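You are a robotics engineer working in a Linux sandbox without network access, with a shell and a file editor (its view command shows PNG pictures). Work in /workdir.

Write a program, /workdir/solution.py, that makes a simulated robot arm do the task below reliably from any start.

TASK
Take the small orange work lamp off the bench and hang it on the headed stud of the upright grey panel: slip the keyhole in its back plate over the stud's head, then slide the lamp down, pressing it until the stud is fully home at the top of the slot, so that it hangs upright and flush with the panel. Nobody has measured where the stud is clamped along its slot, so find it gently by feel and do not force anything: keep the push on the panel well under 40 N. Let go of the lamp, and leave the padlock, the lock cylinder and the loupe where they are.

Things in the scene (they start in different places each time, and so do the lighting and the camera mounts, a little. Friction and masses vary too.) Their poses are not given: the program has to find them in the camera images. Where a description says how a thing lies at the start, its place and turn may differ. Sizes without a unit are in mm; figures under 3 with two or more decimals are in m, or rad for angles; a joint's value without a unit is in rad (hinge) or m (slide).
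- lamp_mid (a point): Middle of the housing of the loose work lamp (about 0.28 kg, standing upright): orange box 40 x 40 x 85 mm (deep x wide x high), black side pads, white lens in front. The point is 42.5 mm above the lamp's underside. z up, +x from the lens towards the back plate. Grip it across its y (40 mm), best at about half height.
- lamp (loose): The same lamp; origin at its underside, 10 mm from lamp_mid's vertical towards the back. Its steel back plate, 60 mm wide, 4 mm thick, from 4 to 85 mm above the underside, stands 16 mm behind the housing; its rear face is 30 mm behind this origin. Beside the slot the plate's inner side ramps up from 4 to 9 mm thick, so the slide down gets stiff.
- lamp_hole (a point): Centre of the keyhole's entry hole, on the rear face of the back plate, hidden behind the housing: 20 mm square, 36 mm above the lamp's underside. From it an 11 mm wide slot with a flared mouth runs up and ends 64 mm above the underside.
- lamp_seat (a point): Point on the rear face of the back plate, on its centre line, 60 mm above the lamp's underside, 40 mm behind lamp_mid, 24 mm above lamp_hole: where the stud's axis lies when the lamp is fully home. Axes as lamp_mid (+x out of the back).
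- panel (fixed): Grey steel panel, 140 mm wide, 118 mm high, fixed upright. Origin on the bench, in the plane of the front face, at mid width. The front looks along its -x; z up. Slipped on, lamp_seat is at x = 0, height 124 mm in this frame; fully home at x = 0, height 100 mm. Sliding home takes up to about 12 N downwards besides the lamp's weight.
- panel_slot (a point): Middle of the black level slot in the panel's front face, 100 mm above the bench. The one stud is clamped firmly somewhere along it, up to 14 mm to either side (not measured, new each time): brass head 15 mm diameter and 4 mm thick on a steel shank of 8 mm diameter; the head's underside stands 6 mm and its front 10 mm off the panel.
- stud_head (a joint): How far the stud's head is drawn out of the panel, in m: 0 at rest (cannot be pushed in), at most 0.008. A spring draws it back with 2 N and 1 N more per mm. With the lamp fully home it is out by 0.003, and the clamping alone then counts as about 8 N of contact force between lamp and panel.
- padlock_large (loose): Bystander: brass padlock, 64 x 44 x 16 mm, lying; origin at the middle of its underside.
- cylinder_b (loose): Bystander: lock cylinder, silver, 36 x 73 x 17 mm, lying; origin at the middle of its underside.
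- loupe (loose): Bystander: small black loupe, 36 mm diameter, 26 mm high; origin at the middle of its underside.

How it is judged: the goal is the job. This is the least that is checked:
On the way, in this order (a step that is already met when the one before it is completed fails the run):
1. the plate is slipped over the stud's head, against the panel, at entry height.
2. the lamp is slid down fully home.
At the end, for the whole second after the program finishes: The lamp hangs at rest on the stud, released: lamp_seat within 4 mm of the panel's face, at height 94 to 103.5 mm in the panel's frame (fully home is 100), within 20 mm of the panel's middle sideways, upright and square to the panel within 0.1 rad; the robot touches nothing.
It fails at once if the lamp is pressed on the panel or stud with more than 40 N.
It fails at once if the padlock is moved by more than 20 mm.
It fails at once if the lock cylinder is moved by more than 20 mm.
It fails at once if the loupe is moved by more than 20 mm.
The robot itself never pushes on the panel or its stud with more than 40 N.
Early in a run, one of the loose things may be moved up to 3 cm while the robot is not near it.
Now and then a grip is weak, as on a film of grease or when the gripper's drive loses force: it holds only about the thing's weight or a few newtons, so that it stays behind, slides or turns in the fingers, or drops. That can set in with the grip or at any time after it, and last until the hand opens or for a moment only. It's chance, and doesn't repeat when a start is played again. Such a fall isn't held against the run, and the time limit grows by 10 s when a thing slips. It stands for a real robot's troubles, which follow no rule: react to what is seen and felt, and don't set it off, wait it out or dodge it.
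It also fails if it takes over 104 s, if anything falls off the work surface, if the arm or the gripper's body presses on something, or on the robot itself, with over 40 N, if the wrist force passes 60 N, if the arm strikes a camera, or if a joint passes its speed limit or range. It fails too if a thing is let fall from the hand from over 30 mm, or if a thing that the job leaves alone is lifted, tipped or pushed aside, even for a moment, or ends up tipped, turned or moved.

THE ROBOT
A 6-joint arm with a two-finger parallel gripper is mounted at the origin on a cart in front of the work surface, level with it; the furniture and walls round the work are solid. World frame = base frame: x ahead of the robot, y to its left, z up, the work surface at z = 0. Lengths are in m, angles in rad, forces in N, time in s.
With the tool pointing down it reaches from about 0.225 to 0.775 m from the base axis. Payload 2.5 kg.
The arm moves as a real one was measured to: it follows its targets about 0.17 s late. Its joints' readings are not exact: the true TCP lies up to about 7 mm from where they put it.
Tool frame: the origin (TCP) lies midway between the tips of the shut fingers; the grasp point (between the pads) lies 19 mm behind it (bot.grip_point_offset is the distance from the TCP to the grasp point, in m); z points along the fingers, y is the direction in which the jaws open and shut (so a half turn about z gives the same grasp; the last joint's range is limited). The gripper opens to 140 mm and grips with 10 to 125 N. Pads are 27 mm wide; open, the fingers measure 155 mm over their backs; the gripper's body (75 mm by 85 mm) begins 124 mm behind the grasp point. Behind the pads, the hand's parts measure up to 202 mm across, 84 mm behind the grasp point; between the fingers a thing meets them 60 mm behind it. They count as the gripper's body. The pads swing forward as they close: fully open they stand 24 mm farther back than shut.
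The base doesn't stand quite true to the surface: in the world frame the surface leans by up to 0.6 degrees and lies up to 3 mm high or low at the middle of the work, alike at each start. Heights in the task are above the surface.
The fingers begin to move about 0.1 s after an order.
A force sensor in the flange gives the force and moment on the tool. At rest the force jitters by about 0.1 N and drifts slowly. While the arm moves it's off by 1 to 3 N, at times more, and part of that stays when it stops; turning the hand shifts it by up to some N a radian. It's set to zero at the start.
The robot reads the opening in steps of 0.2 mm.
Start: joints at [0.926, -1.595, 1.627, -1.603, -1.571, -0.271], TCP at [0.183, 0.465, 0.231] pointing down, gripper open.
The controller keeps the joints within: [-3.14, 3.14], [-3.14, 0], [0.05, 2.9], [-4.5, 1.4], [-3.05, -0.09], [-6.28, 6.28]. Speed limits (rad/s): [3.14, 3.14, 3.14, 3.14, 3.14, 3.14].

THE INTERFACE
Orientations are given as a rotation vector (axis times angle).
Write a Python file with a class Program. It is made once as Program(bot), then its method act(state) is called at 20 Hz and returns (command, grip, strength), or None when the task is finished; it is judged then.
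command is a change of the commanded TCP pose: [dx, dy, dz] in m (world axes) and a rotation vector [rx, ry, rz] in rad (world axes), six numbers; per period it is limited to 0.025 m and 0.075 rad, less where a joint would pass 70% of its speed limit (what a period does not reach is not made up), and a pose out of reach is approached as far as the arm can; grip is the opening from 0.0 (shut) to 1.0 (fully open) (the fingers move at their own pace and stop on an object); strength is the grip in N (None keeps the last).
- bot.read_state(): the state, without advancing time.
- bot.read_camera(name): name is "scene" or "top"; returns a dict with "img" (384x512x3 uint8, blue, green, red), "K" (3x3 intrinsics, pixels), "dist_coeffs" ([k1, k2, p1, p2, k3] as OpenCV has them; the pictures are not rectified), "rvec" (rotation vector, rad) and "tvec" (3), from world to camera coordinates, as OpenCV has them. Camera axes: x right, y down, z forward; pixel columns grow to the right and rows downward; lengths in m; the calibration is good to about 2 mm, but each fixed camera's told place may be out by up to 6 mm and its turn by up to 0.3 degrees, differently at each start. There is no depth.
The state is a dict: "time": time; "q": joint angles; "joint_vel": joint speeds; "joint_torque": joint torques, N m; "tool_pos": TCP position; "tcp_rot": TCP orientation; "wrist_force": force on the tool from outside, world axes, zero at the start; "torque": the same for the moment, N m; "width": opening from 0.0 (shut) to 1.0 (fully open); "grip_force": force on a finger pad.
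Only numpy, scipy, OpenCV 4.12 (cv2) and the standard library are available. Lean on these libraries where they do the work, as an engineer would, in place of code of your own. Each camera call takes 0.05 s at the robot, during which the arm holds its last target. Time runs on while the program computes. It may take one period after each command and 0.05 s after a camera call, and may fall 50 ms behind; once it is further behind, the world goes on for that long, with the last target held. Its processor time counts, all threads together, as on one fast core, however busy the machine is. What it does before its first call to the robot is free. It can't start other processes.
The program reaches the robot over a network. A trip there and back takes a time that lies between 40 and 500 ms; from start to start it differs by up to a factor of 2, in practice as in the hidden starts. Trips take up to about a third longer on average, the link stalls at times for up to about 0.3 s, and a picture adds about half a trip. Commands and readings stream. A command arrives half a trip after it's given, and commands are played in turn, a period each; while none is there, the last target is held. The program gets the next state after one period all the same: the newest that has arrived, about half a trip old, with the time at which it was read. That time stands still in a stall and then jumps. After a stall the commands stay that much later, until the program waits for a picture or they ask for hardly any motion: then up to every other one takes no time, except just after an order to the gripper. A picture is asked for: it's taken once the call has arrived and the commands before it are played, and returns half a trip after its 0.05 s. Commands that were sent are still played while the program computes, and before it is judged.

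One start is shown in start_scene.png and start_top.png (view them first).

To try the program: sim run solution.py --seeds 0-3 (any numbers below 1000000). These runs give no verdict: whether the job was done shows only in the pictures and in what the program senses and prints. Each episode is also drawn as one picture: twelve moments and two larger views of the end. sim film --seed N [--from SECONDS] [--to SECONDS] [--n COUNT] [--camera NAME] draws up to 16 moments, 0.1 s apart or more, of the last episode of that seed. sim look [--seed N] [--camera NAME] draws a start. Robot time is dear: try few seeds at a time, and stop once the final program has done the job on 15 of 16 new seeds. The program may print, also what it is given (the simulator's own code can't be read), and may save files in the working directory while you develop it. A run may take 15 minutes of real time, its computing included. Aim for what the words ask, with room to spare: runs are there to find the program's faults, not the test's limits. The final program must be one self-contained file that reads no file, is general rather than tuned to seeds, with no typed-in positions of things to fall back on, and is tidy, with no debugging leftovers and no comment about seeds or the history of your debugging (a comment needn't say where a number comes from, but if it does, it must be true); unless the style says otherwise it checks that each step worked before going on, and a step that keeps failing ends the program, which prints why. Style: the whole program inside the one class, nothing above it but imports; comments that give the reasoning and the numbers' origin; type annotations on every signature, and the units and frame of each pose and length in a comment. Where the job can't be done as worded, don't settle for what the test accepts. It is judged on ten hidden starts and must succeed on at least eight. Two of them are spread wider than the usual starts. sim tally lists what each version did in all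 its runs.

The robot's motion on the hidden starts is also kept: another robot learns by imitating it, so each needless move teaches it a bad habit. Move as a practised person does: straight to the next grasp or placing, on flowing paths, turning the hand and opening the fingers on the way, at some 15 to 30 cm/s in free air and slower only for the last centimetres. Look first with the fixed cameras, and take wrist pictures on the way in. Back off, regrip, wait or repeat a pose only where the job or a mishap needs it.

View /workdir/start_scene.png

View /workdir/start_top.png

```bash
cd /workdir; ls -la; sim --help; sim run --help; sim look --help; sim film --help; nproc; python3 -c "import sys;print(sys.version)"; pip list 2>/dev/null
```

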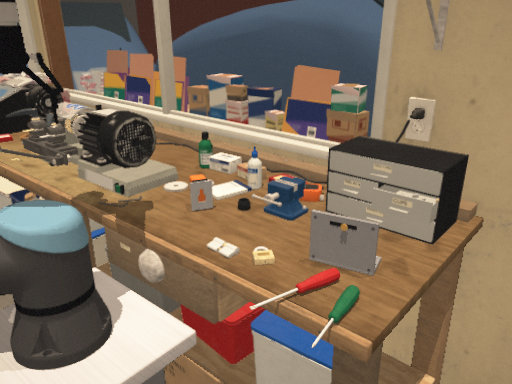

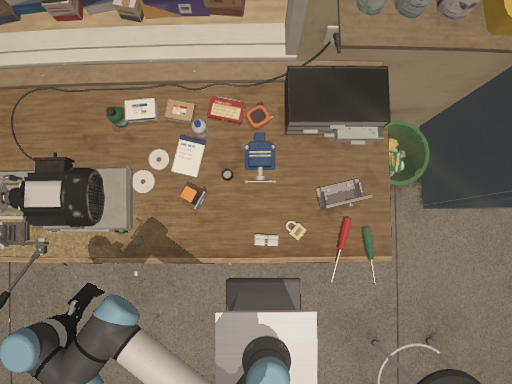

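```text
total 592
drwxr-xr-x  3 agent agent   4096 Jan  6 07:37 .
drwxr-xr-x 23 root  root    4096 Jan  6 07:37 ..
drwxr-xr-x  2 agent agent   4096 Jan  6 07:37 pics
-rw-r--r--  1 agent agent 311809 Jan  1  1970 start_scene.png
-rw-r--r--  1 agent agent 278212 Jan  1  1970 start_top.png
usage: sim [-h] {run,look,film,tally} ...

positional arguments:
  {run,look,film,tally}

options:
  -h, --help            show this help message and exit
usage: sim run [-h] [--seeds SEEDS] [--film] program

positional arguments:
  program

options:
  -h, --help     show this help message and exit
  --seeds SEEDS
  --film
usage: sim look [-h] [--seed SEED] [--camera CAMERA]

options:
  -h, --help       show this help message and exit
  --seed SEED
  --camera CAMERA
usage: sim film [-h] [--seed SEED] [--from START] [--to STOP] [--n N]
                [--camera CAMERA]

options:
  -h, --help       show this help message and exit
  --seed SEED
  --from START
  --to STOP
  --n N
  --camera CAMERA
4
3.13.15 (main, Aug  5 2026, 12:25:43) [GCC 15.3.0]
```

```bash
cd /workdir; ls pics; python3 -c "
import cv2,numpy as np,scipy
print(cv2.__version__,np.__version__,scipy.__version__)
s=cv2.imread('start_scene.png');t=cv2.imread('start_top.png')
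a=cv2.resize(s[160:290,170:400],None,fx=5,fy=5,interpolation=cv2.INTER_CUBIC)
b=cv2.resize(t[140:260,160:390],None,fx=5,fy=5,interpolation=cv2.INTER_CUBIC)
cv2.imwrite('z.png',np.vstack([a,b]))
"; sim look --seed 1; sim look --seed 1 --camera top; sim tally; ls pics
```

View /workdir/z.png

```text
4.12.0 2.3.5 1.16.1
picture: /workdir/pics/look_1.png
picture: /workdir/pics/look_2.png
no runs yet
look_1.png
look_2.png
```

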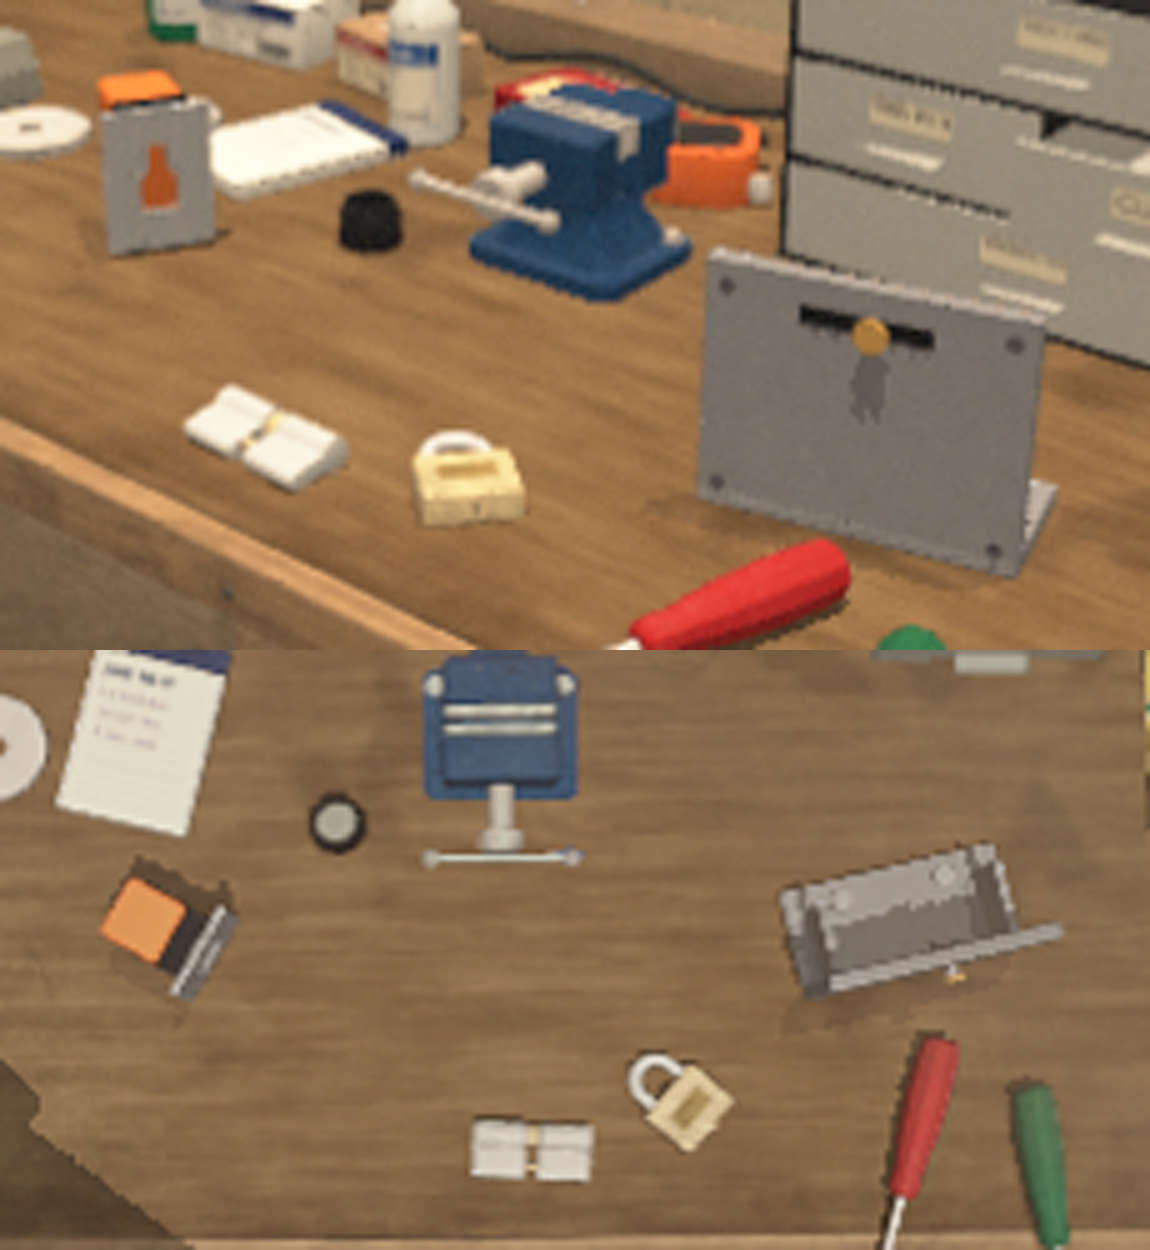

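```bash
cd /workdir; mkdir -p data; cat > grab.py <<'E'
import numpy as np, pickle, os, time
class Program:
    def __init__(s,bot):
        s.bot=bot
    def act(s,st):
        b=s.bot
        d={'st':st}
        for n in('scene','top'):
            d[n]=b.read_camera(n); print(b.read_state()['time'])
        d['scene2']=b.read_camera('scene')
        k=len(os.listdir('/workdir/data'))
        pickle.dump(d,open(f'/workdir/data/{k:03d}.pkl','wb'))
        print(k,b.grip_point_offset,[a for a in dir(b) if a[0]!='_'])
        if k<2:
            print(st)
            for n in('scene','top'): print({a:v for a,v in d[n].items() if a!='img'})
        return None
E
time sim run grab.py --seeds 0-15; ls data pics
```

```text
seed 0: ran (2.18 s)
  peaks (forces smoothed over 0.04 s; joint_speed as a share of its limit): {'wrist_N': 0.04, 'joint_speed': 0.0}
  printed:
    0.2083
    0.5
    2 0.0188 ['MotionError', 'grip_point_offset', 'read_camera', 'read_state']
seed 1: ran (2.22 s)
  peaks (forces smoothed over 0.04 s; joint_speed as a share of its limit): {'wrist_N': 0.04, 'joint_speed': 0.0}
  printed:
    0.2167
    0.525
    0 0.0188 ['MotionError', 'grip_point_offset', 'read_camera', 'read_state']
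    {'time': 0.0, 'q': array([ 0.925704, -1.5945  ,  1.6272  , -1.603512, -1.5708  , -0.271296]), 'joint_vel': array([-0.00038929,  0.00027272, -0.00137884,  0.00034629,  0.00192378,
            0.001373  ]), 'joint_torque': array([ 1.39090343e-01, -2.29888623e+01, -2.36533541e+01, -2.62612166e+00,
            2.70252971e-02,  2.01962631e-02]), 'tool_pos': array([0.18257556, 0.46548748, 0.23120006]), 'tcp_rot': array([-2.59552491e+00, -1.76998447e+00, -2.51676220e-05]), 'wrist_force': array([0., 0., 0.]), 'torque': array([0.00830498, 0.00553634, 0.00312941]), 'grip_force': 0.0, 'width': 1.0003499999999999}
    {'K': array([[441.33889626,   0.        , 254.19815586],
           [  0.        , 441.33889626, 189.11487483],
           [  0.        ,   0.        ,   1.        ]]), 'dist_coeffs': array([0.04785291, 0.        , 0.        , 0.        , 0.        ]), 'rvec': array([ 1.80028489, -0.812516  ,  0.55631232]), 'tvec': array([-0.33450064,  0.2260873 ,  0.72561334])}
    {'K': array([[452.07240202,   0.        , 258.04813124],
           [  0.        , 452.07240202, 193.61190528],
           [  0.        ,   0.        ,   1.        ]]), 'dist_coeffs': array([-0.12233976,  0.        ,  0.        ,  0.        ,  0.        ]), 'rvec': array([ 2.17049064, -2.21265115,  0.07044078]), 'tvec': array([0.02079341, 0.49329205, 1.36715485])}
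seed 2: ran (2.16 s)
  peaks (forces smoothed over 0.04 s; joint_speed as a share of its limit): {'wrist_N': 0.04, 'joint_speed': 0.0}
  printed:
    0.2083
    0.4917
    3 0.0188 ['MotionError', 'grip_point_offset', 'read_camera', 'read_state']
seed 3: ran (2.27 s)
  peaks (forces smoothed over 0.04 s; joint_speed as a share of its limit): {'wrist_N': 0.04, 'joint_speed': 0.0}
  printed:
    0.225
    0.55
    1 0.0188 ['MotionError', 'grip_point_offset', 'read_camera', 'read_state']
    {'time': 0.0, 'q': array([ 0.925704, -1.5945  ,  1.6272  , -1.6035  , -1.570776, -0.271296]), 'joint_vel': array([-0.00090539,  0.00084941,  0.00033926,  0.00141899, -0.00037331,
           -0.00107566]), 'joint_torque': array([ 1.16333619e-01, -2.30400528e+01, -2.36698069e+01, -2.60546177e+00,
            1.52721571e-02, -3.08939802e-03]), 'tool_pos': array([0.18256648, 0.46548915, 0.23119886]), 'tcp_rot': array([-2.59550932e+00, -1.76997384e+00,  4.79818830e-06]), 'wrist_force': array([0., 0., 0.]), 'torque': array([-0.00653805,  0.00102404,  0.00498412]), 'grip_force': 0.0, 'width': 1.0003499999999999}
    {'K': array([[441.33889626,   0.        , 254.19815586],
           [  0.        , 441.33889626, 189.11487483],
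           [  0.        ,   0.        ,   1.        ]]), 'dist_coeffs': array([0.04785291, 0.        , 0.        , 0.        , 0.        ]), 'rvec': array([ 1.82090636, -0.76831426,  0.56464383]), 'tvec': array([-0.32795711,  0.21866228,  0.7470738 ])}
    {'K': array([[452.07240202,   0.        , 258.04813124],
           [  0.        , 452.07240202, 193.61190528],
           [  0.        ,   0.        ,   1.        ]]), 'dist_coeffs': array([-0.12233976,  0.        ,  0.        ,  0.        ,  0.        ]), 'rvec': array([ 2.16946814, -2.19720715,  0.06880571]), 'tvec': array([0.02240727, 0.50699599, 1.38678437])}
seed 4: ran (2.54 s)
  peaks (forces smoothed over 0.04 s; joint_speed as a share of its limit): {'wrist_N': 0.04, 'joint_speed': 0.0}
  printed:
    0.2917
    0.725
    4 0.0188 ['MotionError', 'grip_point_offset', 'read_camera', 'read_state']
seed 5: ran (2.68 s)
  peaks (forces smoothed over 0.04 s; joint_speed as a share of its limit): {'wrist_N': 0.04, 'joint_speed': 0.0}
  printed:
    0.3333
    0.7667
    6 0.0188 ['MotionError', 'grip_point_offset', 'read_camera', 'read_state']
seed 6: ran (2.38 s)
  peaks (forces smoothed over 0.04 s; joint_speed as a share of its limit): {'wrist_N': 0.04, 'joint_speed': 0.0}
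  printed:
    0.2583
    0.625
    5 0.0188 ['MotionError', 'grip_point_offset', 'read_camera', 'read_state']
seed 7: ran (2.66 s)
  peaks (forces smoothed over 0.04 s; joint_speed as a share of its limit): {'wrist_N': 0.04, 'joint_speed': 0.0}
  printed:
    0.325
    0.7833
    7 0.0188 ['MotionError', 'grip_point_offset', 'read_camera', 'read_state']
seed 8: ran (2.23 s)
  peaks (forces smoothed over 0.04 s; joint_speed as a share of its limit): {'wrist_N': 0.04, 'joint_speed': 0.0}
  printed:
    0.2333
    0.5333
    8 0.0188 ['MotionError', 'grip_point_offset', 'read_camera', 'read_state']
seed 9: ran (2.26 s)
  peaks (forces smoothed over 0.04 s; joint_speed as a share of its limit): {'wrist_N': 0.04, 'joint_speed': 0.0}
  printed:
    0.2333
    0.5417
    9 0.0188 ['MotionError', 'grip_point_offset', 'read_camera', 'read_state']
seed 10: ran (2.32 s)
  peaks (forces smoothed over 0.04 s; joint_speed as a share of its limit): {'wrist_N': 0.04, 'joint_speed': 0.0}
  printed:
    0.2417
    0.575
    10 0.0188 ['MotionError', 'grip_point_offset', 'read_camera', 'read_state']
seed 11: ran (2.5 s)
  peaks (forces smoothed over 0.04 s; joint_speed as a share of its limit): {'wrist_N': 0.04, 'joint_speed': 0.0}
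  printed:
    0.2833
    0.675
    11 0.0188 ['MotionError', 'grip_point_offset', 'read_camera', 'read_state']
seed 12: ran (2.5 s)
  peaks (forces smoothed over 0.04 s; joint_speed as a share of its limit): {'wrist_N': 0.04, 'joint_speed': 0.0}
  printed:
    0.3
    0.6917
    12 0.0188 ['MotionError', 'grip_point_offset', 'read_camera', 'read_state']
seed 13: ran (2.38 s)
  peaks (forces smoothed over 0.04 s; joint_speed as a share of its limit): {'wrist_N': 0.04, 'joint_speed': 0.0}
  printed:
    0.2583
    0.6167
    14 0.0188 ['MotionError', 'grip_point_offset', 'read_camera', 'read_state']
seed 14: ran (2.58 s)
  peaks (forces smoothed over 0.04 s; joint_speed as a share of its limit): {'wrist_N': 0.04, 'joint_speed': 0.0}
  printed:
    0.3083
    0.7333
    13 0.0188 ['MotionError', 'grip_point_offset', 'read_camera', 'read_state']
seed 15: ran (2.35 s)
  peaks (forces smoothed over 0.04 s; joint_speed as a share of its limit): {'wrist_N': 0.04, 'joint_speed': 0.0}
  printed:
    0.2583
    0.6083
    15 0.0188 ['MotionError', 'grip_point_offset', 'read_camera', 'read_state']
16 run
data:
000.pkl
001.pkl
002.pkl
003.pkl
004.pkl
005.pkl
006.pkl
007.pkl
008.pkl
009.pkl
010.pkl
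011.pkl
012.pkl
013.pkl
014.pkl
015.pkl

pics:
look_1.png
look_2.png

real	0m17.835s
user	0m0.018s
sys	0m0.004s
```

```bash
cd /workdir; mkdir -p d; python3 -c "
import cv2,numpy as np,pickle,shutil
m={0:2,1:0,2:3,3:1,5:6,6:5,13:14,14:13}
for s in range(16): shutil.copy(f'data/{m.get(s,s):03d}.pkl',f'd/{s}.pkl')
D=[pickle.load(open(f'd/{s}.pkl','rb')) for s in range(16)]
for c,(y0,y1,x0,x1) in (('scene',(130,320,110,430)),('top',(110,300,110,430))):
    ims=[cv2.resize(d[c]['img'][y0:y1,x0:x1],None,fx=1.5,fy=1.5,interpolation=cv2.INTER_CUBIC) for d in D]
    cv2.imwrite(c+'_all.png',np.vstack([np.hstack(ims[i:i+4]) for i in range(0,16,4)]))
for d in D:
    print([np.round(-cv2.Rodrigues(d[c]['rvec'])[0].T@d[c]['tvec'],3) for c in('scene','top')], np.abs(d['scene']['img'].astype(float)-d['scene2']['img']).mean())
"
```

View /workdir/scene_all.png

View /workdir/top_all.png

```text
[array([-0.241, -0.666,  0.465]), array([0.409, 0.027, 1.399])] 1.4348076714409723
[array([-0.225, -0.648,  0.468]), array([0.409, 0.016, 1.395])] 1.4747975667317708
[array([-0.246, -0.667,  0.474]), array([0.395, 0.009, 1.424])] 1.4937320285373263
[array([-0.236, -0.655,  0.478]), array([0.41 , 0.008, 1.419])] 1.5731947157118056
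[array([-0.23 , -0.644,  0.49 ]), array([0.411, 0.014, 1.391])] 1.5397762722439237
[array([-0.234, -0.639,  0.467]), array([0.385, 0.014, 1.421])] 1.6642829047309027
[array([-0.223, -0.639,  0.491]), array([ 0.393, -0.004,  1.422])] 1.5292443169487848
[array([-0.255, -0.66 ,  0.462]), array([0.41 , 0.025, 1.392])] 1.5983089870876737
[array([-0.256, -0.647,  0.485]), array([0.384, 0.021, 1.413])] 1.4170379638671875
[array([-0.244, -0.634,  0.466]), array([0.383, 0.01 , 1.419])] 1.6285959879557292
[array([-0.254, -0.645,  0.464]), array([0.398, 0.011, 1.425])] 1.4390953911675348
[array([-0.254, -0.643,  0.486]), array([0.386, 0.013, 1.393])] 1.554990980360243
[array([-0.225, -0.651,  0.481]), array([0.39 , 0.007, 1.424])] 1.7901984320746527
[array([-0.236, -0.648,  0.468]), array([0.409, 0.   , 1.401])] 1.5958116319444444
[array([-0.235, -0.651,  0.464]), array([0.385, 0.01 , 1.393])] 1.4664866129557292
[array([-0.26 , -0.653,  0.462]), array([ 3.890e-01, -1.000e-03,  1.392e+00])] 1.6002027723524306
```

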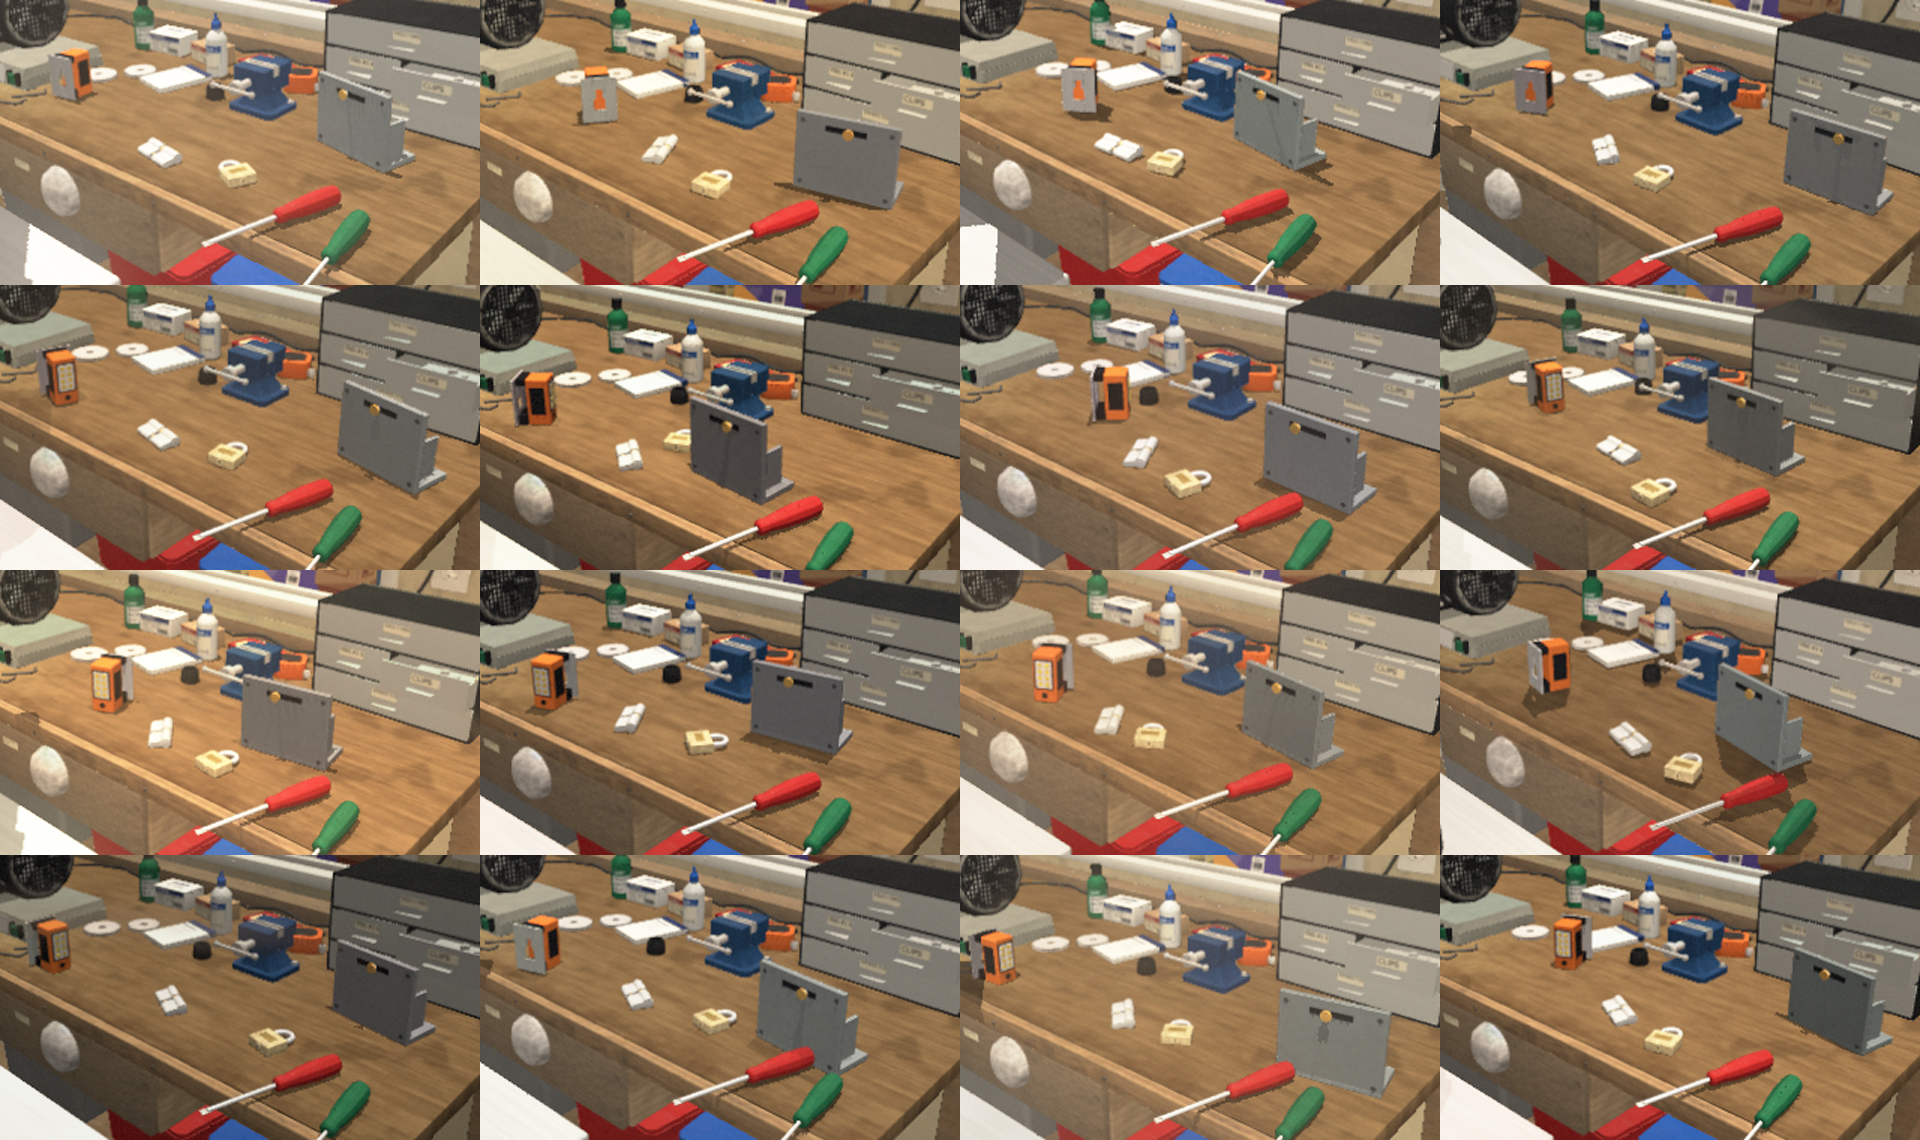

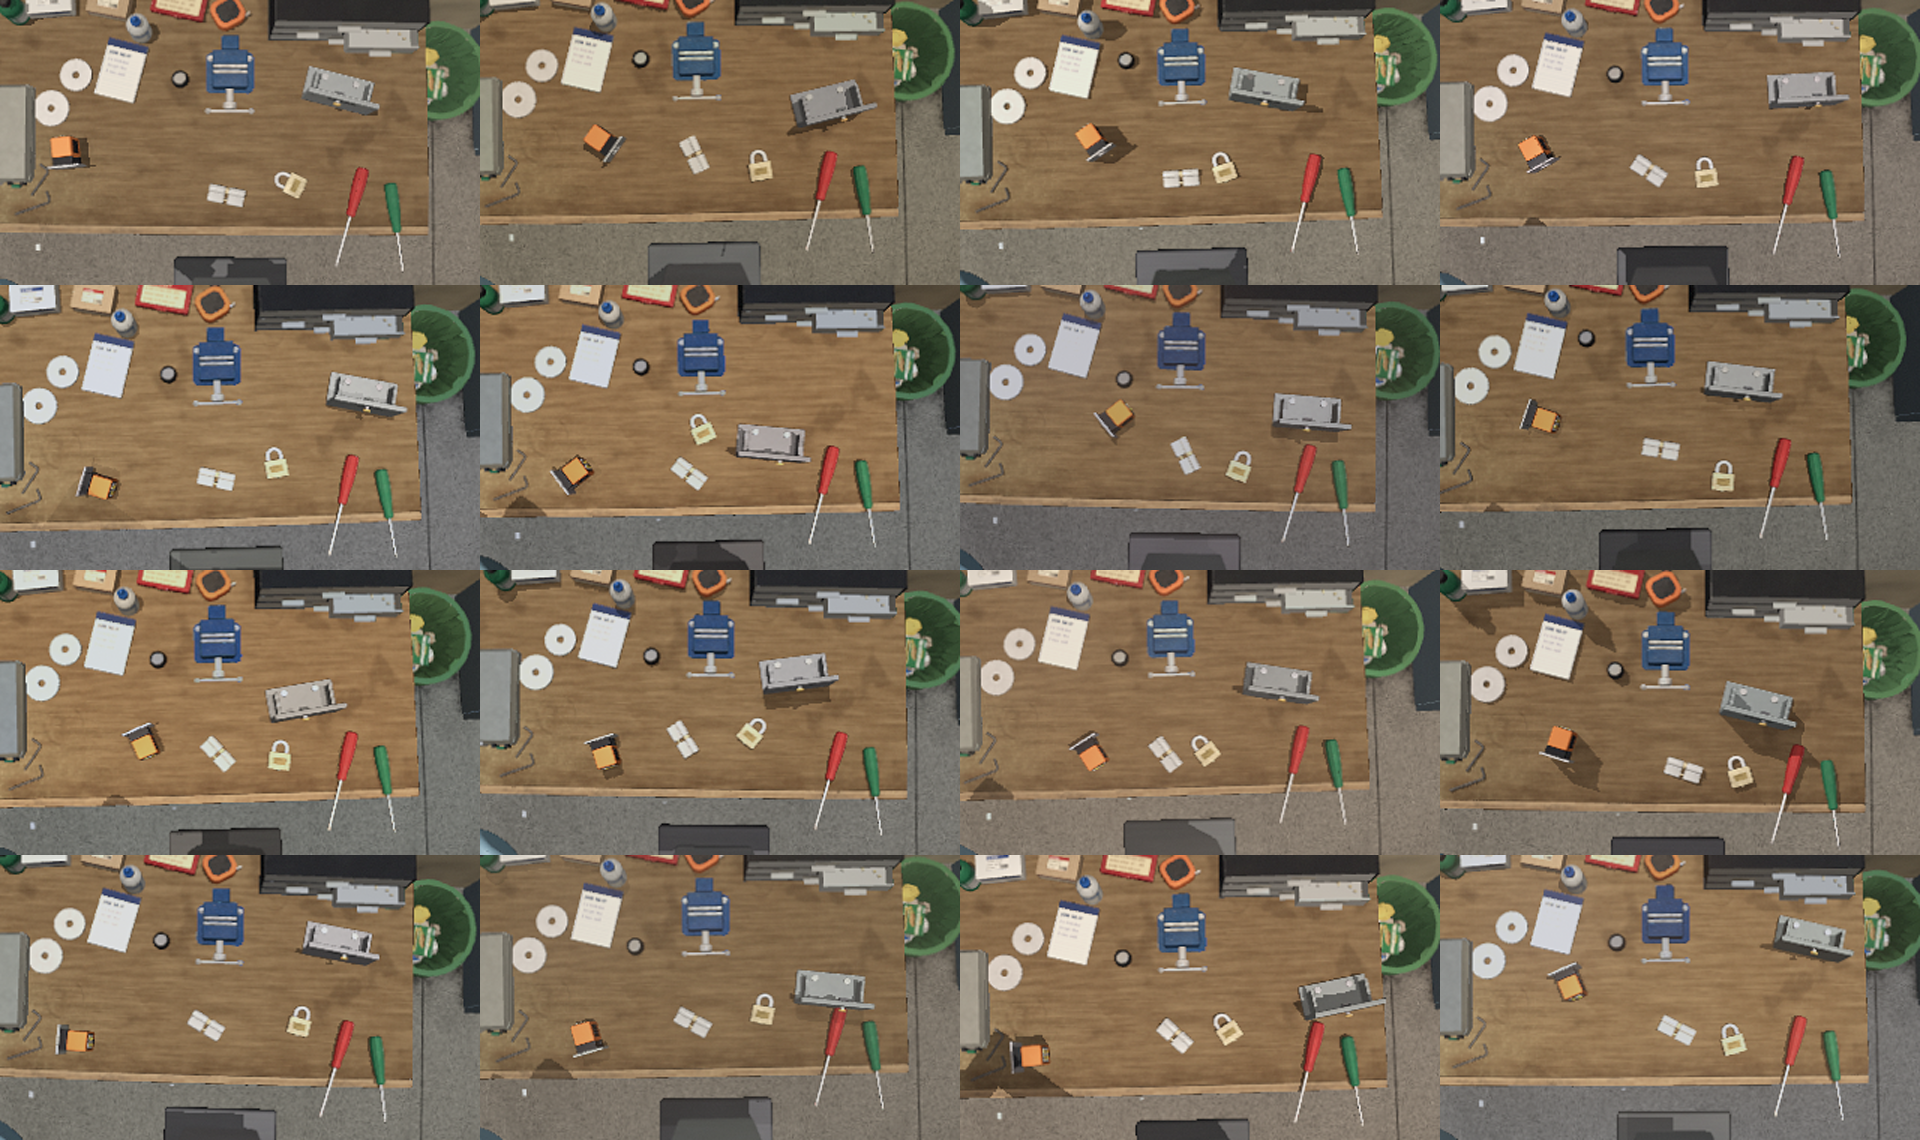

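```bash
cd /workdir; cat > util.py <<'E'
import cv2,numpy as np,pickle
def load(s): return pickle.load(open(f'/workdir/d/{s}.pkl','rb'))
def proj(c,P): return cv2.projectPoints(np.asarray(P,float).reshape(-1,3),c['rvec'],c['tvec'],c['K'],c['dist_coeffs'])[0].reshape(-1,2)
def back(c,uv,z):
    n=cv2.undistortPoints(np.asarray(uv,float).reshape(-1,1,2),c['K'],c['dist_coeffs']).reshape(-1,2)
    R=cv2.Rodrigues(c['rvec'])[0];o=-R.T@c['tvec'];d=np.c_[n,np.ones(len(n))]@R
    return o+d*((z-o[2])/d[:,2])[:,None]
def crop(c,P,r,f,it=cv2.INTER_NEAREST):
    u,v=np.round(proj(c,P)[0]).astype(int)
    return cv2.resize(c['img'][v-r:v+r,u-r:u+r],None,fx=f,fy=f,interpolation=it)
E
python3 -c "
from util import *
L=[(65,150),(597,138),(1088,137),(1533,152),(100,486),(575,468),(1118,412),(1545,419),(145,744),(604,756),(1093,755),(1561,738),(78,1040),(586,1033),(1031,1056),(1571,988)]
P=[(337,103),(835,119),(1265,103),(1812,104),(367,407),(780,462),(1307,429),(1746,398),(305,717),(800,688),(1281,697),(1757,720),(338,956),(836,1006),(1347,1012),(1814,951)]
f=lambda p:((p[0]%480)/1.5+110,(p[1]%285)/1.5+110)
A=[];B=[]
for s in range(16):
    d=load(s); l=back(d['top'],f(L[s]),.085)[0];p=back(d['top'],f(P[s]),.1)[0];print(s,l.round(3),p.round(3))
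    l[2]=.045;p[2]=.06
    A.append(np.hstack([crop(d['top'],l,24,6),crop(d['scene'],l,24,6)]))
    B.append(np.hstack([crop(d['top'],p,48,5),crop(d['scene'],p,48,5)]))
cv2.imwrite('a.png',np.vstack([np.hstack(A[i:i+3]) for i in range(0,15,3)]))
cv2.imwrite('b.png',np.vstack([np.hstack([B[i],B[j]]) for i,j in((0,1),(5,12),(13,14))]))
"
```

View /workdir/a.png

View /workdir/b.png

```text
0 [0.473 0.336 0.085] [ 0.565 -0.193  0.1  ]
1 [0.469 0.216 0.085] [ 0.496 -0.244  0.1  ]
2 [0.489 0.204 0.085] [ 0.545 -0.148  0.1  ]
3 [0.453 0.271 0.085] [ 0.54  -0.279  0.1  ]
4 [0.388 0.247 0.085] [ 0.523 -0.272  0.1  ]
5 [0.402 0.266 0.085] [ 0.406 -0.136  0.1  ]
6 [0.495 0.133 0.085] [ 0.469 -0.24   0.1  ]
7 [0.486 0.219 0.085] [ 0.52  -0.168  0.1  ]
8 [0.424 0.159 0.085] [ 0.467 -0.154  0.1  ]
9 [0.392 0.224 0.085] [ 0.528 -0.16   0.1  ]
10 [0.392 0.175 0.085] [ 0.494 -0.198  0.1  ]
11 [0.438 0.213 0.085] [ 0.476 -0.164  0.1  ]
12 [0.385 0.293 0.085] [ 0.563 -0.217  0.1  ]
13 [0.4   0.252 0.085] [ 0.443 -0.233  0.1  ]
14 [0.383 0.317 0.085] [ 0.453 -0.294  0.1  ]
15 [0.494 0.2   0.085] [ 0.561 -0.27   0.1  ]
```

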